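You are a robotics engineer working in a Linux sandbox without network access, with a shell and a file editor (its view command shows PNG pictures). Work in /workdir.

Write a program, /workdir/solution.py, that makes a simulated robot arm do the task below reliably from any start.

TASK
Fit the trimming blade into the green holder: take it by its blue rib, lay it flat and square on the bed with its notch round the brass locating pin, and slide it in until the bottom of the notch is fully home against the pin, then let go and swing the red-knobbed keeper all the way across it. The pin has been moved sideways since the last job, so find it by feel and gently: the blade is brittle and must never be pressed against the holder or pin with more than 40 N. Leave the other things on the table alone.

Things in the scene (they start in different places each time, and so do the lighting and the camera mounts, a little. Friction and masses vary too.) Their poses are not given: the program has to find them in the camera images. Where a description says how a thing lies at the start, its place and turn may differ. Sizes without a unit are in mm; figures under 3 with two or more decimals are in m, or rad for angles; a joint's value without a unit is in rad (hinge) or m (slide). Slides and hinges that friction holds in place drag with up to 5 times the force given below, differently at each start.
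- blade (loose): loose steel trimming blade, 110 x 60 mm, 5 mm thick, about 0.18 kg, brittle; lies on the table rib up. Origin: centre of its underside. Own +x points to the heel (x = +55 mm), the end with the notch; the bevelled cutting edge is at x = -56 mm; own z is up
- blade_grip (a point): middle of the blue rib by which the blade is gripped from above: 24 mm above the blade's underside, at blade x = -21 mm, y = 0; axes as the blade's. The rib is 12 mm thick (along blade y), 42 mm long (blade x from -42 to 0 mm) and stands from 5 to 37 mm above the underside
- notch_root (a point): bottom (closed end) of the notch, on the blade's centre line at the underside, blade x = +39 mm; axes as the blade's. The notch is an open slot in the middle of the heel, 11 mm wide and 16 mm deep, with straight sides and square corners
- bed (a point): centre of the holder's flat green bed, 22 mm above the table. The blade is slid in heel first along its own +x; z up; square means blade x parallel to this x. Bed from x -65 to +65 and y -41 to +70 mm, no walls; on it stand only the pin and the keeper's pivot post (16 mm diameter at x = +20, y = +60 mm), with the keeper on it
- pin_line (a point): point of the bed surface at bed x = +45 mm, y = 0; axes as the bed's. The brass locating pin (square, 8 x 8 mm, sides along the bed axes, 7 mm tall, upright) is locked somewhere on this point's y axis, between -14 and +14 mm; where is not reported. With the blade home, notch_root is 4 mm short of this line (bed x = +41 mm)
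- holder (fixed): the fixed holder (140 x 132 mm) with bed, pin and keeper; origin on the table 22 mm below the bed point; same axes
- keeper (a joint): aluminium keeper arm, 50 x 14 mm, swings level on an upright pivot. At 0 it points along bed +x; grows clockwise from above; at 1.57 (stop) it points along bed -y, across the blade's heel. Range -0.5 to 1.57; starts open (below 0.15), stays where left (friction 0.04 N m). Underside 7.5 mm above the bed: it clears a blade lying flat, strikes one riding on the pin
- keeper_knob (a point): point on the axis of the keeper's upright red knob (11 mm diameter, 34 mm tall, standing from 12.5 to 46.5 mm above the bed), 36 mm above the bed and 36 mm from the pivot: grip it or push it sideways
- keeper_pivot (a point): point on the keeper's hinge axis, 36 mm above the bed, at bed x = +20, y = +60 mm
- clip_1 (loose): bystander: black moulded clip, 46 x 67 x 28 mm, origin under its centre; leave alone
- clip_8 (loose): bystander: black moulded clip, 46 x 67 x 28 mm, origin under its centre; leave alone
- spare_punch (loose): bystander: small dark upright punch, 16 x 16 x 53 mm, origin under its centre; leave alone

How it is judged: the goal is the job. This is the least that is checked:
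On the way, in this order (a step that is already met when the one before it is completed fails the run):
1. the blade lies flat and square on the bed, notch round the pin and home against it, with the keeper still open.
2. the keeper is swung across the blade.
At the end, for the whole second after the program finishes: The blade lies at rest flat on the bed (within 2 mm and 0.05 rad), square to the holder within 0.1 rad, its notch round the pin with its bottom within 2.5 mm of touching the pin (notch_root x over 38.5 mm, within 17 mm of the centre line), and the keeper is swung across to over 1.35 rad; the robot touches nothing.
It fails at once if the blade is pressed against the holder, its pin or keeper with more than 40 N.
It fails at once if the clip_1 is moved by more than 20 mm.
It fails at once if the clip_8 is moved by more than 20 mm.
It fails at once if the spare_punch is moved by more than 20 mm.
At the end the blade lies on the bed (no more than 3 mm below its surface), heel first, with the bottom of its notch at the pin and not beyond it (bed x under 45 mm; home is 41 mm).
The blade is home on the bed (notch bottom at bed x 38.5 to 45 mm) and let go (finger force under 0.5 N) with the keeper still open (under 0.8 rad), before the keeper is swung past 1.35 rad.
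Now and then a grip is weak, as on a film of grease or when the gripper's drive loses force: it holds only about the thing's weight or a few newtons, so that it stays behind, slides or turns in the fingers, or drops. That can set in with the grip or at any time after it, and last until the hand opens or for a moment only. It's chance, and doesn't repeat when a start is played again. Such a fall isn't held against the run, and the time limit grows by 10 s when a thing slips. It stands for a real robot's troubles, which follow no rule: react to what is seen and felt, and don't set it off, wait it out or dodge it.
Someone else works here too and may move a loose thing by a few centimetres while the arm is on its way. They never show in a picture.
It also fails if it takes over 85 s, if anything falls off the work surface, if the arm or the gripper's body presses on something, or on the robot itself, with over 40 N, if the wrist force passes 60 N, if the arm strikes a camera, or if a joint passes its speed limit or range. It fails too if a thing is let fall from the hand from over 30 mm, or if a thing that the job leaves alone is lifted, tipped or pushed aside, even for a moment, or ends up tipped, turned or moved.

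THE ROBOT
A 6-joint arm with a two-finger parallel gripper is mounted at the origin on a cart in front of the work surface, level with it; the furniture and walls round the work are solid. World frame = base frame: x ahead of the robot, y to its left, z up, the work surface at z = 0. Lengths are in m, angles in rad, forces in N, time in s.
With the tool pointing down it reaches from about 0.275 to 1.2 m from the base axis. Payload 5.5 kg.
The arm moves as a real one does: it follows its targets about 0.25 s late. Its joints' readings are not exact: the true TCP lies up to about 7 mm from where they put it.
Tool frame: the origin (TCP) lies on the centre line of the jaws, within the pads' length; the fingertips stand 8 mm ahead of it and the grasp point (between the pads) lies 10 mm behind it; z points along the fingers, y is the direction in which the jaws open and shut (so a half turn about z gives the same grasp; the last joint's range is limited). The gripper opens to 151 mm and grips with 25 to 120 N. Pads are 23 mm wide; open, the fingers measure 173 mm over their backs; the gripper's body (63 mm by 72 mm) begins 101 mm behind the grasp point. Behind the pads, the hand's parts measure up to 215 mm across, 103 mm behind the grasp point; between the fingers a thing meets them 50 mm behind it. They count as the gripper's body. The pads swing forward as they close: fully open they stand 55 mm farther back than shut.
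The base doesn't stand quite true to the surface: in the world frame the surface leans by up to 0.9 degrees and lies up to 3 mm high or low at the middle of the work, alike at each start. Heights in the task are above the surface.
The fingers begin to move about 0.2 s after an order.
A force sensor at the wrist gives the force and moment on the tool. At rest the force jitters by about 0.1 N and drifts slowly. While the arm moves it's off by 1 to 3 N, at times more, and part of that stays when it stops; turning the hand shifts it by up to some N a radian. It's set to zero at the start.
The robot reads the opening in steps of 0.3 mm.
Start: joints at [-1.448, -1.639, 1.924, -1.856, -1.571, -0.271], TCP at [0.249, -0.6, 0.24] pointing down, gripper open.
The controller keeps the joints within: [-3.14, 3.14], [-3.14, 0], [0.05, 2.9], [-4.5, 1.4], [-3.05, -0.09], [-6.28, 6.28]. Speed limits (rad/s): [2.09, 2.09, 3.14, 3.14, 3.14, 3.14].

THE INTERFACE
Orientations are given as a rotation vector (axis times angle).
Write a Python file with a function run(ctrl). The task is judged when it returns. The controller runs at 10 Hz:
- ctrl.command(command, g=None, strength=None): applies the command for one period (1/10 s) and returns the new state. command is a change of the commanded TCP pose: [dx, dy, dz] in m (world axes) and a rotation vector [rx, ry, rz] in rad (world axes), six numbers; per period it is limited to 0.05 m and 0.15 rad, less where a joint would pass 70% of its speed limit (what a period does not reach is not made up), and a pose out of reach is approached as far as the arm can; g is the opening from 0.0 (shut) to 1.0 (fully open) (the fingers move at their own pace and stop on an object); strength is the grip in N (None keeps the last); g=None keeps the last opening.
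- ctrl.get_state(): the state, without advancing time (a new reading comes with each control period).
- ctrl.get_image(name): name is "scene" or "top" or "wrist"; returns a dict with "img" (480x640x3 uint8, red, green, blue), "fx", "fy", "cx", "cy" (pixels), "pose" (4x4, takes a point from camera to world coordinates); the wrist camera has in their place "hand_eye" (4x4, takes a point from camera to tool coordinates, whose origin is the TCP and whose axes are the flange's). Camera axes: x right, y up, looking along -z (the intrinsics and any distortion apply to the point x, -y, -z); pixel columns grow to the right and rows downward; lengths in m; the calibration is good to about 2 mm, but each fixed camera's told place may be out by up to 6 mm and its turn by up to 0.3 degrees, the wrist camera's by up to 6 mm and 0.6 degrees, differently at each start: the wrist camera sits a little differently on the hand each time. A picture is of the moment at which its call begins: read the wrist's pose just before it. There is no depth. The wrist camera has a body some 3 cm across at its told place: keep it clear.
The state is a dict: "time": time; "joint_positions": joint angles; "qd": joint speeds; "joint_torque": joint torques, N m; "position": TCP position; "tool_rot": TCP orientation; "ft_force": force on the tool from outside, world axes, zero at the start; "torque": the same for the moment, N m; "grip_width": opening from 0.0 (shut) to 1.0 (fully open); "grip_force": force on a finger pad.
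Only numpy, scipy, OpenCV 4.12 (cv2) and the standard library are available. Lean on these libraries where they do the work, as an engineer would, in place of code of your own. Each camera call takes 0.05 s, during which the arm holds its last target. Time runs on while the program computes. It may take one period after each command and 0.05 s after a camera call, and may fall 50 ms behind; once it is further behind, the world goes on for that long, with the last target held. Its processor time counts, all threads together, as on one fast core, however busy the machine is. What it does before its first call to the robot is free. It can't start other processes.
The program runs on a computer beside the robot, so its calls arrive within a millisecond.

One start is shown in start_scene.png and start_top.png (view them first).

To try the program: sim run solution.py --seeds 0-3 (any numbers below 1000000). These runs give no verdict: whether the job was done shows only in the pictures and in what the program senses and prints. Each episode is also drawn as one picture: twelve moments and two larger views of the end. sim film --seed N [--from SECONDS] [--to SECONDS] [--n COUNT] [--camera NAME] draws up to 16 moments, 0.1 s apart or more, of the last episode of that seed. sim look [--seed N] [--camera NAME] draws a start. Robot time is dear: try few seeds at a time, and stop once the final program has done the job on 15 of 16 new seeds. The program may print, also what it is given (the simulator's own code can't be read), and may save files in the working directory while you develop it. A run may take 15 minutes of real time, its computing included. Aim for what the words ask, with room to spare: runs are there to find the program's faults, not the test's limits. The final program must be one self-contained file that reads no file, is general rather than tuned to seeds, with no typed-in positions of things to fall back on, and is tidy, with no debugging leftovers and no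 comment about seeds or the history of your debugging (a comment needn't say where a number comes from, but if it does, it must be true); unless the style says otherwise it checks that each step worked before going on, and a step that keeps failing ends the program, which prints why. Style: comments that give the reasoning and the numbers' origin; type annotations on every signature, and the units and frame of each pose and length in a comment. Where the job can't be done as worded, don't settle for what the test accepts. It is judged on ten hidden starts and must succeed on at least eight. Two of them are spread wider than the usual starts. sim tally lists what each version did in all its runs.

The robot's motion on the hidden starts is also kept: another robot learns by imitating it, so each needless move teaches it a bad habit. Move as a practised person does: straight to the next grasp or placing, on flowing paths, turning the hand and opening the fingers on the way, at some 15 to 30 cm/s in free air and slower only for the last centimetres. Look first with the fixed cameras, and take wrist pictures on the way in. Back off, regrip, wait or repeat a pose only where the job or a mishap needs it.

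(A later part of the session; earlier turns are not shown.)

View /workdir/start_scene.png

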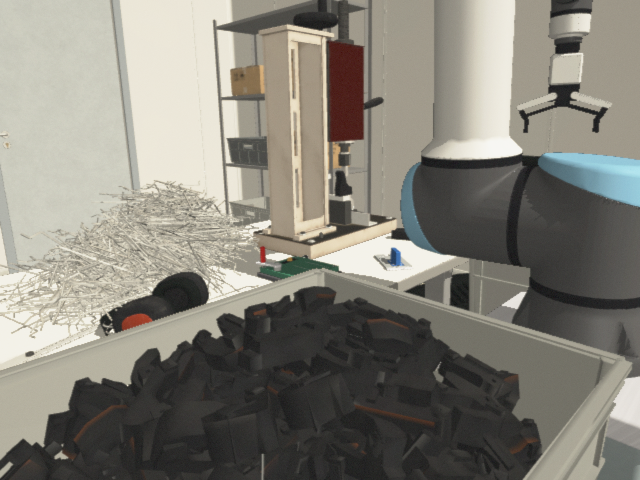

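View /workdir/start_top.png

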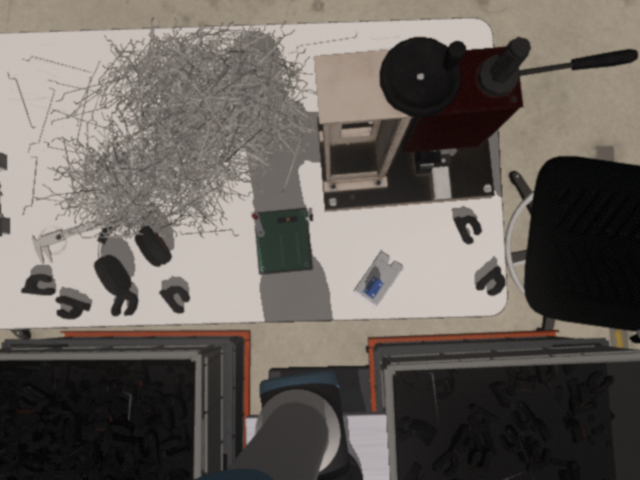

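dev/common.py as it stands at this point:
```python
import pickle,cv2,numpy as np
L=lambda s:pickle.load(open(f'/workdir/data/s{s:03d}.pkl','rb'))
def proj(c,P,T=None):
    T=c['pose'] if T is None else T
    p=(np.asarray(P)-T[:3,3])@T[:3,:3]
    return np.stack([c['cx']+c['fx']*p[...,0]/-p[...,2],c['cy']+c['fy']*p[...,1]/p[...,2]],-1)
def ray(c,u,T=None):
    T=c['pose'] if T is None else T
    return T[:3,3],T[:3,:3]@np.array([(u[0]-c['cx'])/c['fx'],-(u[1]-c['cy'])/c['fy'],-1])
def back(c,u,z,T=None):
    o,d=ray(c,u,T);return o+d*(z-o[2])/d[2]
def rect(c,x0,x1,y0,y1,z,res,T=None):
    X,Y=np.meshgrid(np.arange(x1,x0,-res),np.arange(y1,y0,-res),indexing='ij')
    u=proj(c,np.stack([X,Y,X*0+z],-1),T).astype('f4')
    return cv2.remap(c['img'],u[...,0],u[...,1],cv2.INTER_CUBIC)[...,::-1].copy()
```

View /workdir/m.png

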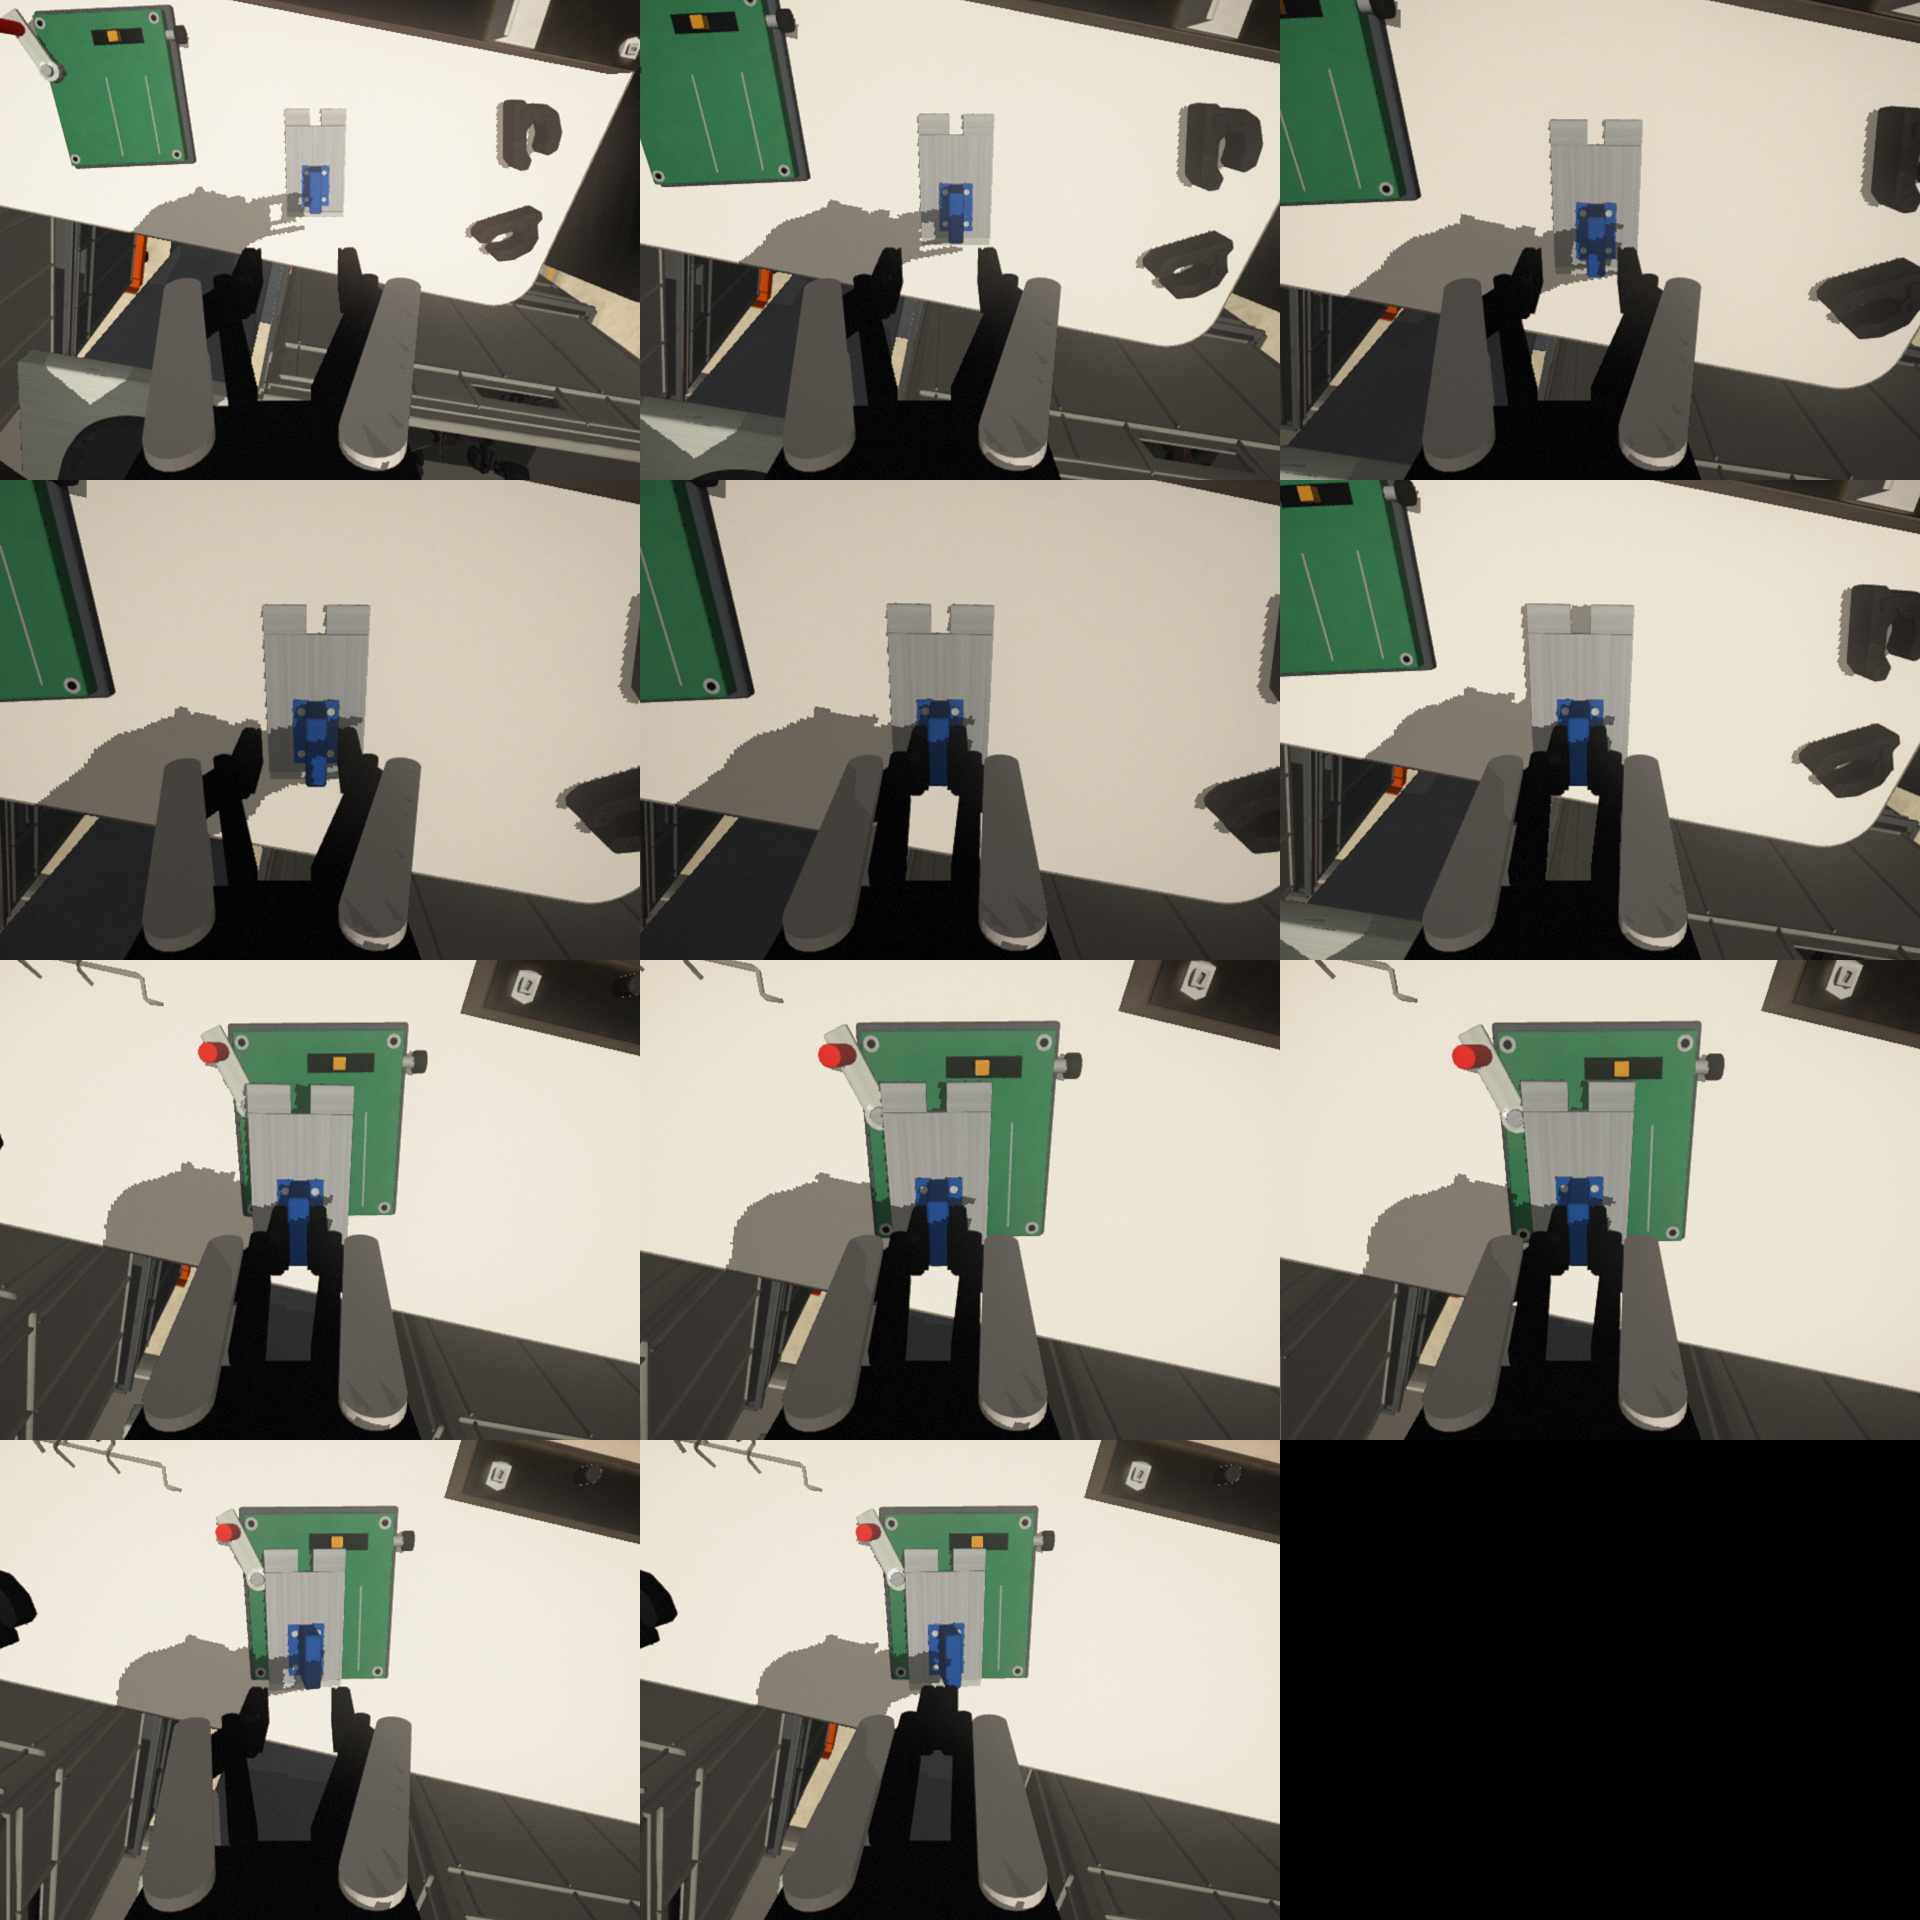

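```bash
cd /workdir; cat >> dev/common.py <<'E'
from scipy.spatial.transform import Rotation as R
def tool(s):
    T=np.eye(4);T[:3,:3]=R.from_rotvec(s['tool_rot']).as_matrix();T[:3,3]=s['position'];return T
E
python3 - <<'E'
import sys;sys.path.insert(0,'dev')
from common import *
log,ims=pickle.load(open('/workdir/data/ex1.pkl','rb'))
z=lambda i,r0,r1,c0,c1,f:cv2.resize(ims[i][1]['img'][r0:r1,c0:c1,::-1],None,fx=f,fy=f,interpolation=cv2.INTER_CUBIC)
cv2.imwrite('m.png',np.hstack([z(3,110,320,240,390,5),z(9,50,260,200,430,5)]))
cv2.imwrite('m2.png',np.hstack([z(0,0,200,0,210,5),z(10,200,400,240,390,5)]))
E
```

View /workdir/m.png

View /workdir/m2.png

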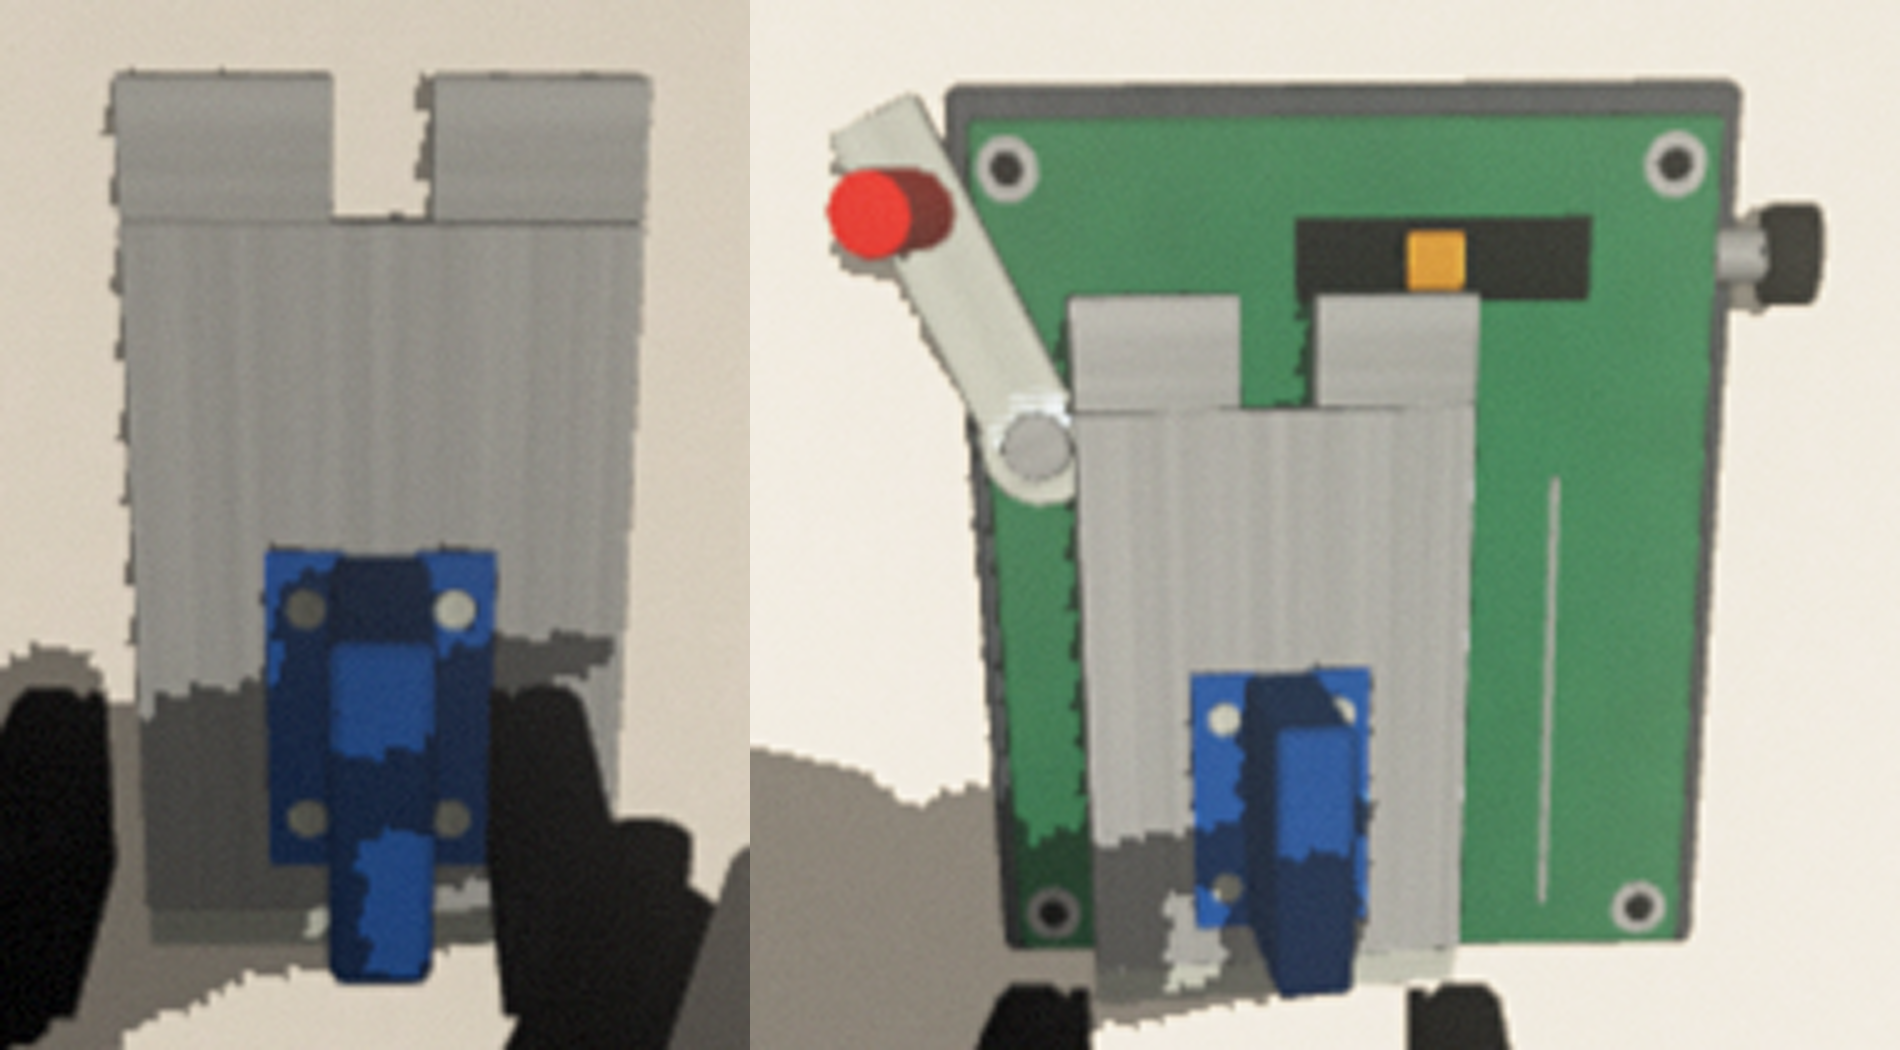

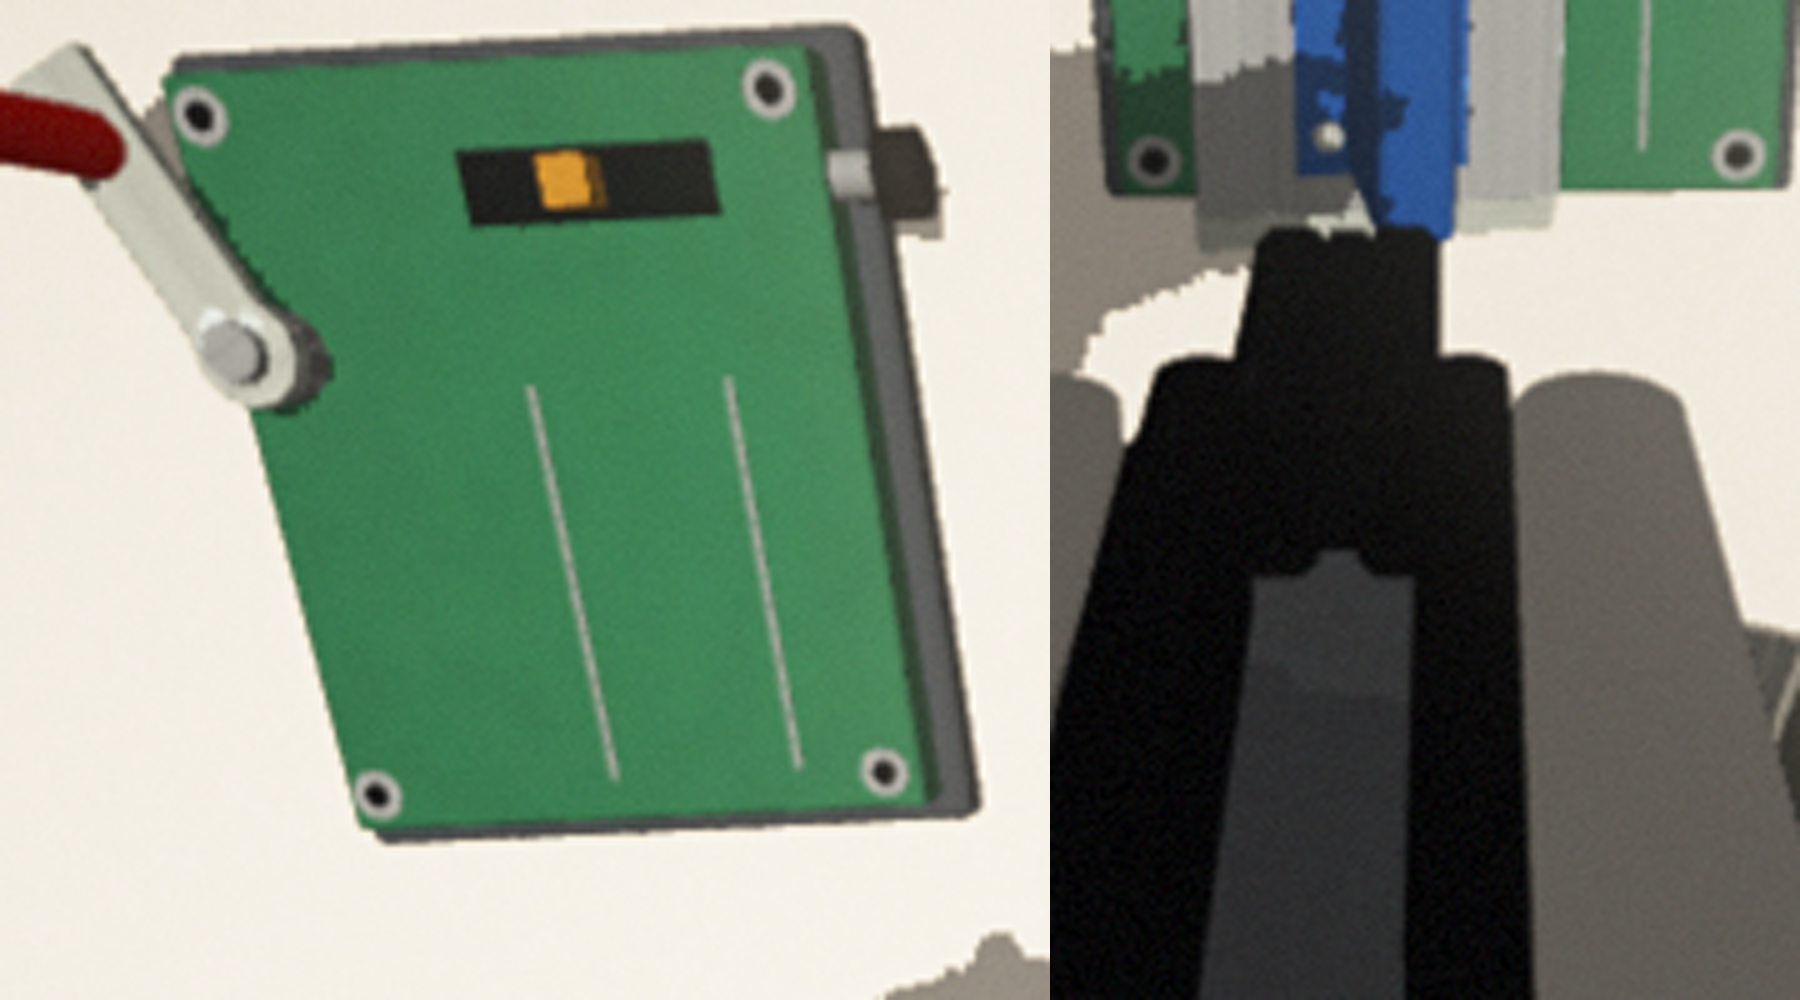

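```bash
cd /workdir; cat > dev/ex2.py <<'E'
import numpy as np, cv2, pickle, hashlib
from scipy.spatial.transform import Rotation as R
def run(ctrl):
    top=ctrl.get_image('top')
    s=ctrl.get_state(); log=[]; ims=[]; touches=[]
    im=top['img'].astype(int); m=(im[...,1]-im[...,0]>25)&(im[...,1]-im[...,2]>12)
    v,u=np.nonzero(m); T=top['pose']; d=T[:3,:3]@[(np.median(u)-top['cx'])/top['fx'],-(np.median(v)-top['cy'])/top['fy'],-1]
    H=T[:3,3]+d*(0.022-T[2,3])/d[2]
    M=R.from_rotvec(s['tool_rot']).as_matrix()
    cmd=np.r_[s['position'],np.arctan2(M[1,0],M[0,0]),0,0]
    rot=lambda c:R.from_rotvec([c[4],c[5],0])*R.from_euler('z',c[3])
    def step(p,g=None,st=None):
        nonlocal cmd
        d=np.r_[p[:3]-cmd[:3],(rot(p)*rot(cmd).inv()).as_rotvec()]; cmd=p.copy()
        s=ctrl.command(d,g,st); log.append((cmd.copy(),s)); return s
    def go(p,g=None,hold=6):
        p=np.array(p,float);a=cmd.copy();n=int(max(5,np.linalg.norm((p-a)[:3])/0.02,np.linalg.norm((p-a)[3:])/0.09))
        for i in range(1,n+1):
            u=i/n; step(a+(p-a)*(3*u*u-2*u**3),g)
        for i in range(hold): step(p)
    def snap():
        s=ctrl.get_state(); ims.append((s,ctrl.get_image('wrist')))
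    x,y=H[:2]
    go([x,y,0.16,-1.3,0,0],0.23);snap()
    for yaw,tx,ty,z in ((0,0,0,.12),(0,0,-.3,.13),(0,.3,0,.13),(0,-.3,0,.13),(1.5,0,0,.13),(3.0,0,0,.13)):
        go([x-.04*np.cos(yaw),y-.04*np.sin(yaw),z,yaw,tx,ty]);snap()
    for p in ((0.385,-0.06),(0.385,-0.25),(0.55,-0.25),(0.55,-0.10)):
        go([*p,0.085,0,0,0],0.23,hold=4);snap()
        go([*p,0.021,0,0,0],0.0,hold=7)
        f0=ctrl.get_state()['ft_force']
        for i in range(60):
            s=step(cmd+[0,0,-0.0005,0,0,0])
            if s['ft_force'][2]-f0[2]>3: break
        print(p,np.round(s['position']*1000,2),np.round(s['ft_force']-f0,1)); touches.append((s,f0))
        go([*p,0.085,0,0,0],hold=0)
    pickle.dump((log,ims,top,touches),open('data/ex2_%s.pkl'%hashlib.md5(top['img'].tobytes()).hexdigest()[:4],'wb'))
E
sim run dev/ex2.py --seeds 7;sim run dev/ex2.py --seeds 4; ls -t data | head -3
```

```text
seed 7: ran (39.6 s)
  peaks (forces smoothed over 0.04 s; joint_speed as a share of its limit): {'wrist_N': 32.98, 'joint_speed': 0.53}
  printed:
    (0.385, -0.06) [385.06 -60.06  11.85] [-9.2  4.8 21.6]
    (0.385, -0.25) [ 385.05 -250.15    9.91] [-6.7  7.7 22.5]
    (0.55, -0.25) [ 550.06 -250.07    9.92] [-7.3  4.9 18.8]
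    (0.55, -0.1) [ 550.06 -100.02   11.36] [-8.3  4.1 18.4]
seed 7 drawn, picture: /workdir/pics/film_52_7.png
1 run
seed 4: ran (39.2 s)
  peaks (forces smoothed over 0.04 s; joint_speed as a share of its limit): {'wrist_N': 32.09, 'joint_speed': 0.51}
  printed:
    (0.385, -0.06) [385.07 -60.05  11.85] [-9.2  4.9 20.6]
    (0.385, -0.25) [ 385.06 -250.14    9.92] [-7.3  7.9 21.9]
    (0.55, -0.25) [ 550.05 -250.07    9.93] [-7.5  4.8 18.3]
    (0.55, -0.1) [ 550.05 -100.02   11.37] [-7.8  3.9 17.8]
seed 4 drawn, picture: /workdir/pics/film_53_4.png
1 run
ex2_970e.pkl
ex2_831c.pkl
ex1.pkl
```

```bash
cd /workdir; python3 - <<'E'
import sys;sys.path.insert(0,'dev')
from common import *
np.set_printoptions(precision=2,suppress=True,linewidth=200)
log,ims,top,t=pickle.load(open('/workdir/data/ex2_970e.pkl','rb'))
i=[k for k,(c,s) in enumerate(log) if s['ft_force'][2]>8][0]
for c,s in log[i-6:i+5]: print(f"{s['time']:.2f}",c[:3]*1000,s['position']*1000,s['ft_force'],s['torque'])
I=[i[1]['img'][...,::-1] for i in ims]+[top['img'][...,::-1]]
cv2.imwrite('m.png',np.vstack([np.hstack(I[i*3:i*3+3]) for i in range(4)]))
E
```

View /workdir/m.png

```text
20.75 [385.  -60.   13.5] [385.01 -60.    14.71] [0.57 0.25 0.15] [ 0.02 -0.03  0.01]
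20.85 [385. -60.  13.] [385.01 -59.99  14.2 ] [ 0.47 -0.05  0.37] [ 0.01 -0.03  0.01]
20.95 [385.  -60.   12.5] [385.01 -59.98  13.7 ] [0.22 0.3  0.21] [ 0.01 -0.03 -0.  ]
21.05 [385. -60.  12.] [384.99 -60.    13.19] [0.24 0.19 0.14] [ 0.01 -0.02 -0.01]
21.15 [385.  -60.   11.5] [385.   -59.99  12.68] [-0.1   0.26  0.72] [ 0.01 -0.01 -0.01]
21.25 [385. -60.  11.] [385.   -59.98  12.19] [-0.01  0.21  0.64] [ 0.01 -0.01  0.  ]
21.35 [385.  -60.   10.5] [385.07 -60.05  11.85] [-8.68  4.99 20.77] [2.08 3.53 0.04]
21.45 [385.   -60.    18.25] [385.07 -60.08  11.89] [-8.4   4.93 17.42] [2.03 3.48 0.05]
21.55 [385.   -60.    36.72] [384.88 -59.9   13.92] [-0.47  0.46 -1.01] [ 0.02 -0.01 -0.  ]
21.65 [385.   -60.    58.78] [384.89 -59.94  21.88] [ 1.2   0.74 -0.72] [ 0.03 -0.02  0.  ]
21.75 [385.   -60.    77.25] [385.28 -60.21  35.69] [-0.5   0.26 -1.14] [ 0.01 -0.03 -0.  ]
```

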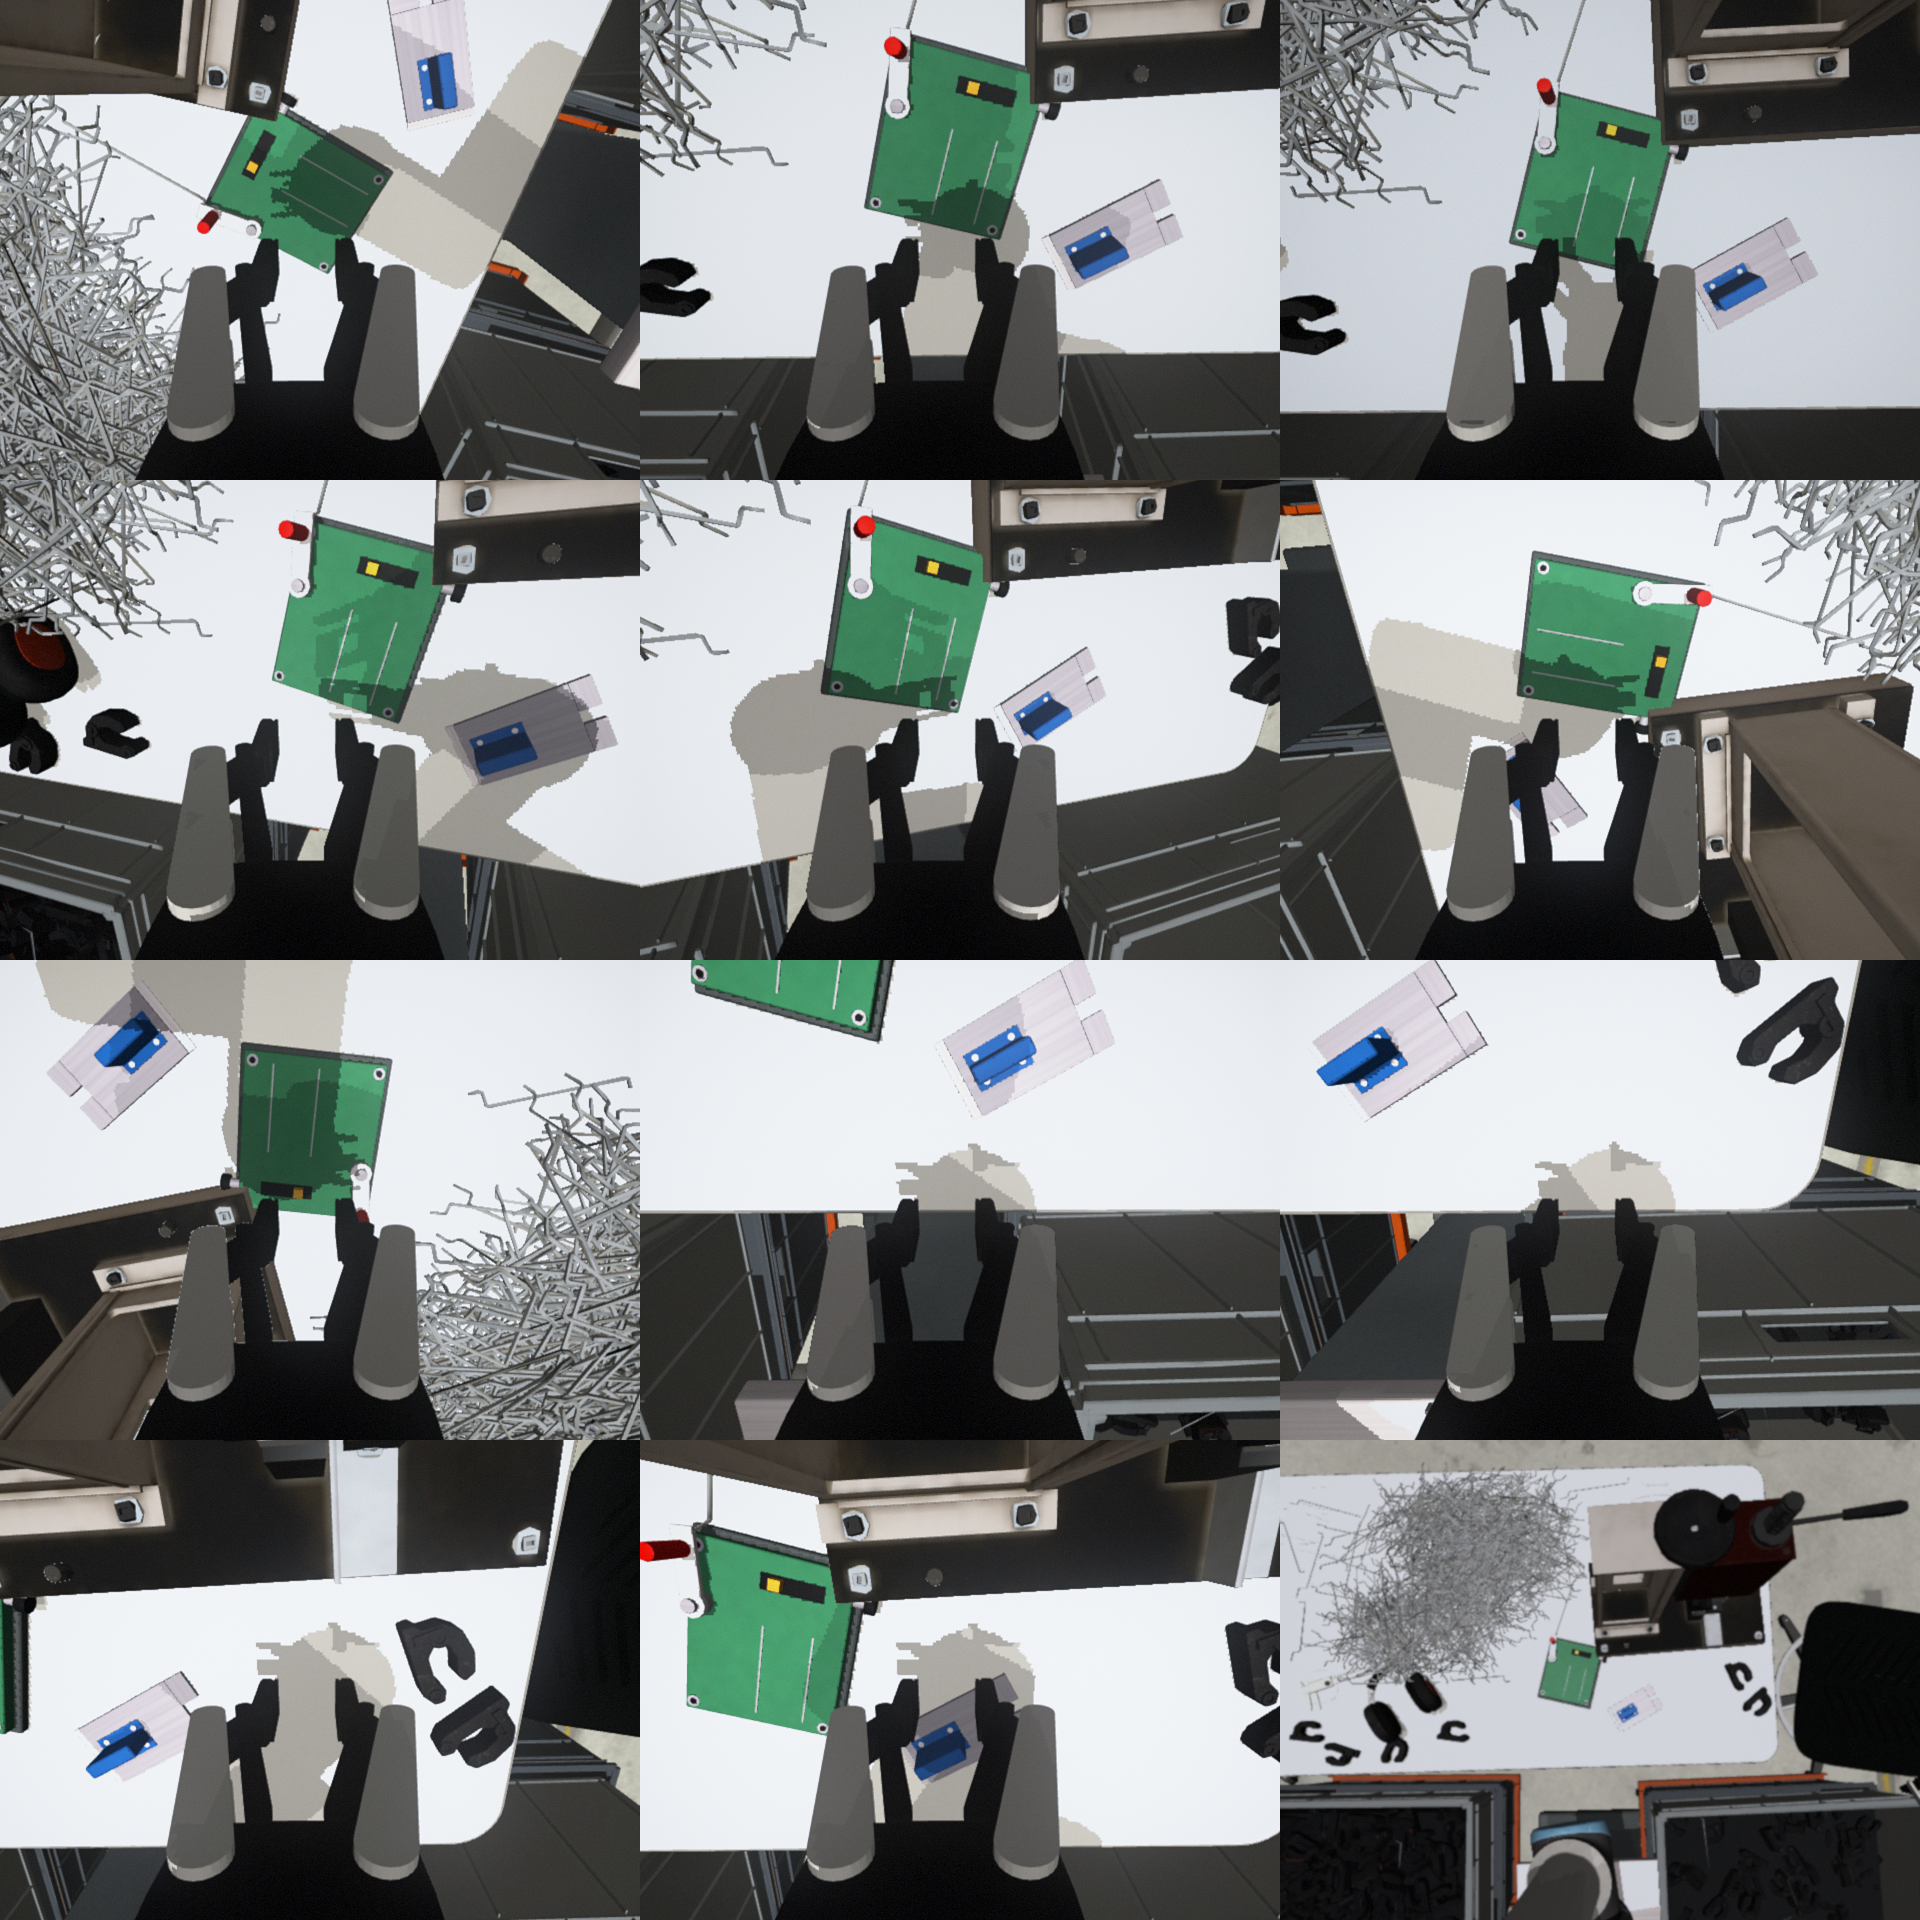

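```bash
cd /workdir; cat > dev/meas.py <<'E'
import sys;sys.path.insert(0,'dev')
from common import *
np.set_printoptions(precision=2,suppress=True,linewidth=200)
log,ims,top,t=pickle.load(open('/workdir/data/ex2_970e.pkl','rb'))
# rectify holder and blade using kinematics for a first look
out=[]
for i,z,box in ((5,0.027,None),(8,0.009,None)):
    s,c=ims[i];T=tool(s)@c['hand_eye']
    im=c['img'].astype(int)
    m=((im[...,1]-im[...,0]>25)&(im[...,1]-im[...,2]>12)) if i==5 else (im[...,2]-im[...,0]>50)
    v,u=np.nonzero(m);P=np.array([back(c,(a,b),z,T)[:2] for a,b in zip(u[::3],v[::3])])
    (cx,cy),(w,h),a=cv2.minAreaRect((P*1000).astype('f4'));print(cx,cy,w,h,a)
    a=np.radians(a-90 if i==5 else a)
    X,Y=np.meshgrid(np.arange(90,-90,-.2),np.arange(90,-90,-.2),indexing='ij')
    W=np.stack([cx+X*np.cos(a)-Y*np.sin(a),cy+X*np.sin(a)+Y*np.cos(a),X*0+z*1000],-1)/1000
    u=proj(c,W,T).astype('f4');o=cv2.remap(c['img'],u[...,0],u[...,1],cv2.INTER_CUBIC)[...,::-1].copy()
    for k in range(0,900,50):
        o[k,::3]=(255,0,255);o[::3,k]=(255,0,255);cv2.putText(o,str(90-k//5),(0,k+12),0,.4,(0,0,255));cv2.putText(o,str(90-k//5),(k,12),0,.4,(0,0,255))
    out.append(o)
cv2.imwrite('m.png',np.hstack(out))
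cv2.imwrite('m2.png',cv2.resize(ims[10][1]['img'][220:400,150:450,::-1],None,fx=5,fy=5,interpolation=cv2.INTER_CUBIC))
print(c['hand_eye'],ims[10][0]['grip_width']*151)
E
python3 dev/meas.py
```

View /workdir/m.png

View /workdir/m2.png

```text
568.362060546875 31.065296173095703 108.75479125976562 127.73686218261719 75.76790618896484
469.6485900878906 -90.49456024169922 27.76375961303711 58.55706024169922 29.22570037841797
[[ 0.    0.93  0.36  0.1 ]
 [ 1.   -0.   -0.    0.01]
 [-0.    0.36 -0.93 -0.21]
 [ 0.    0.    0.    1.  ]] 34.64188328912467
```

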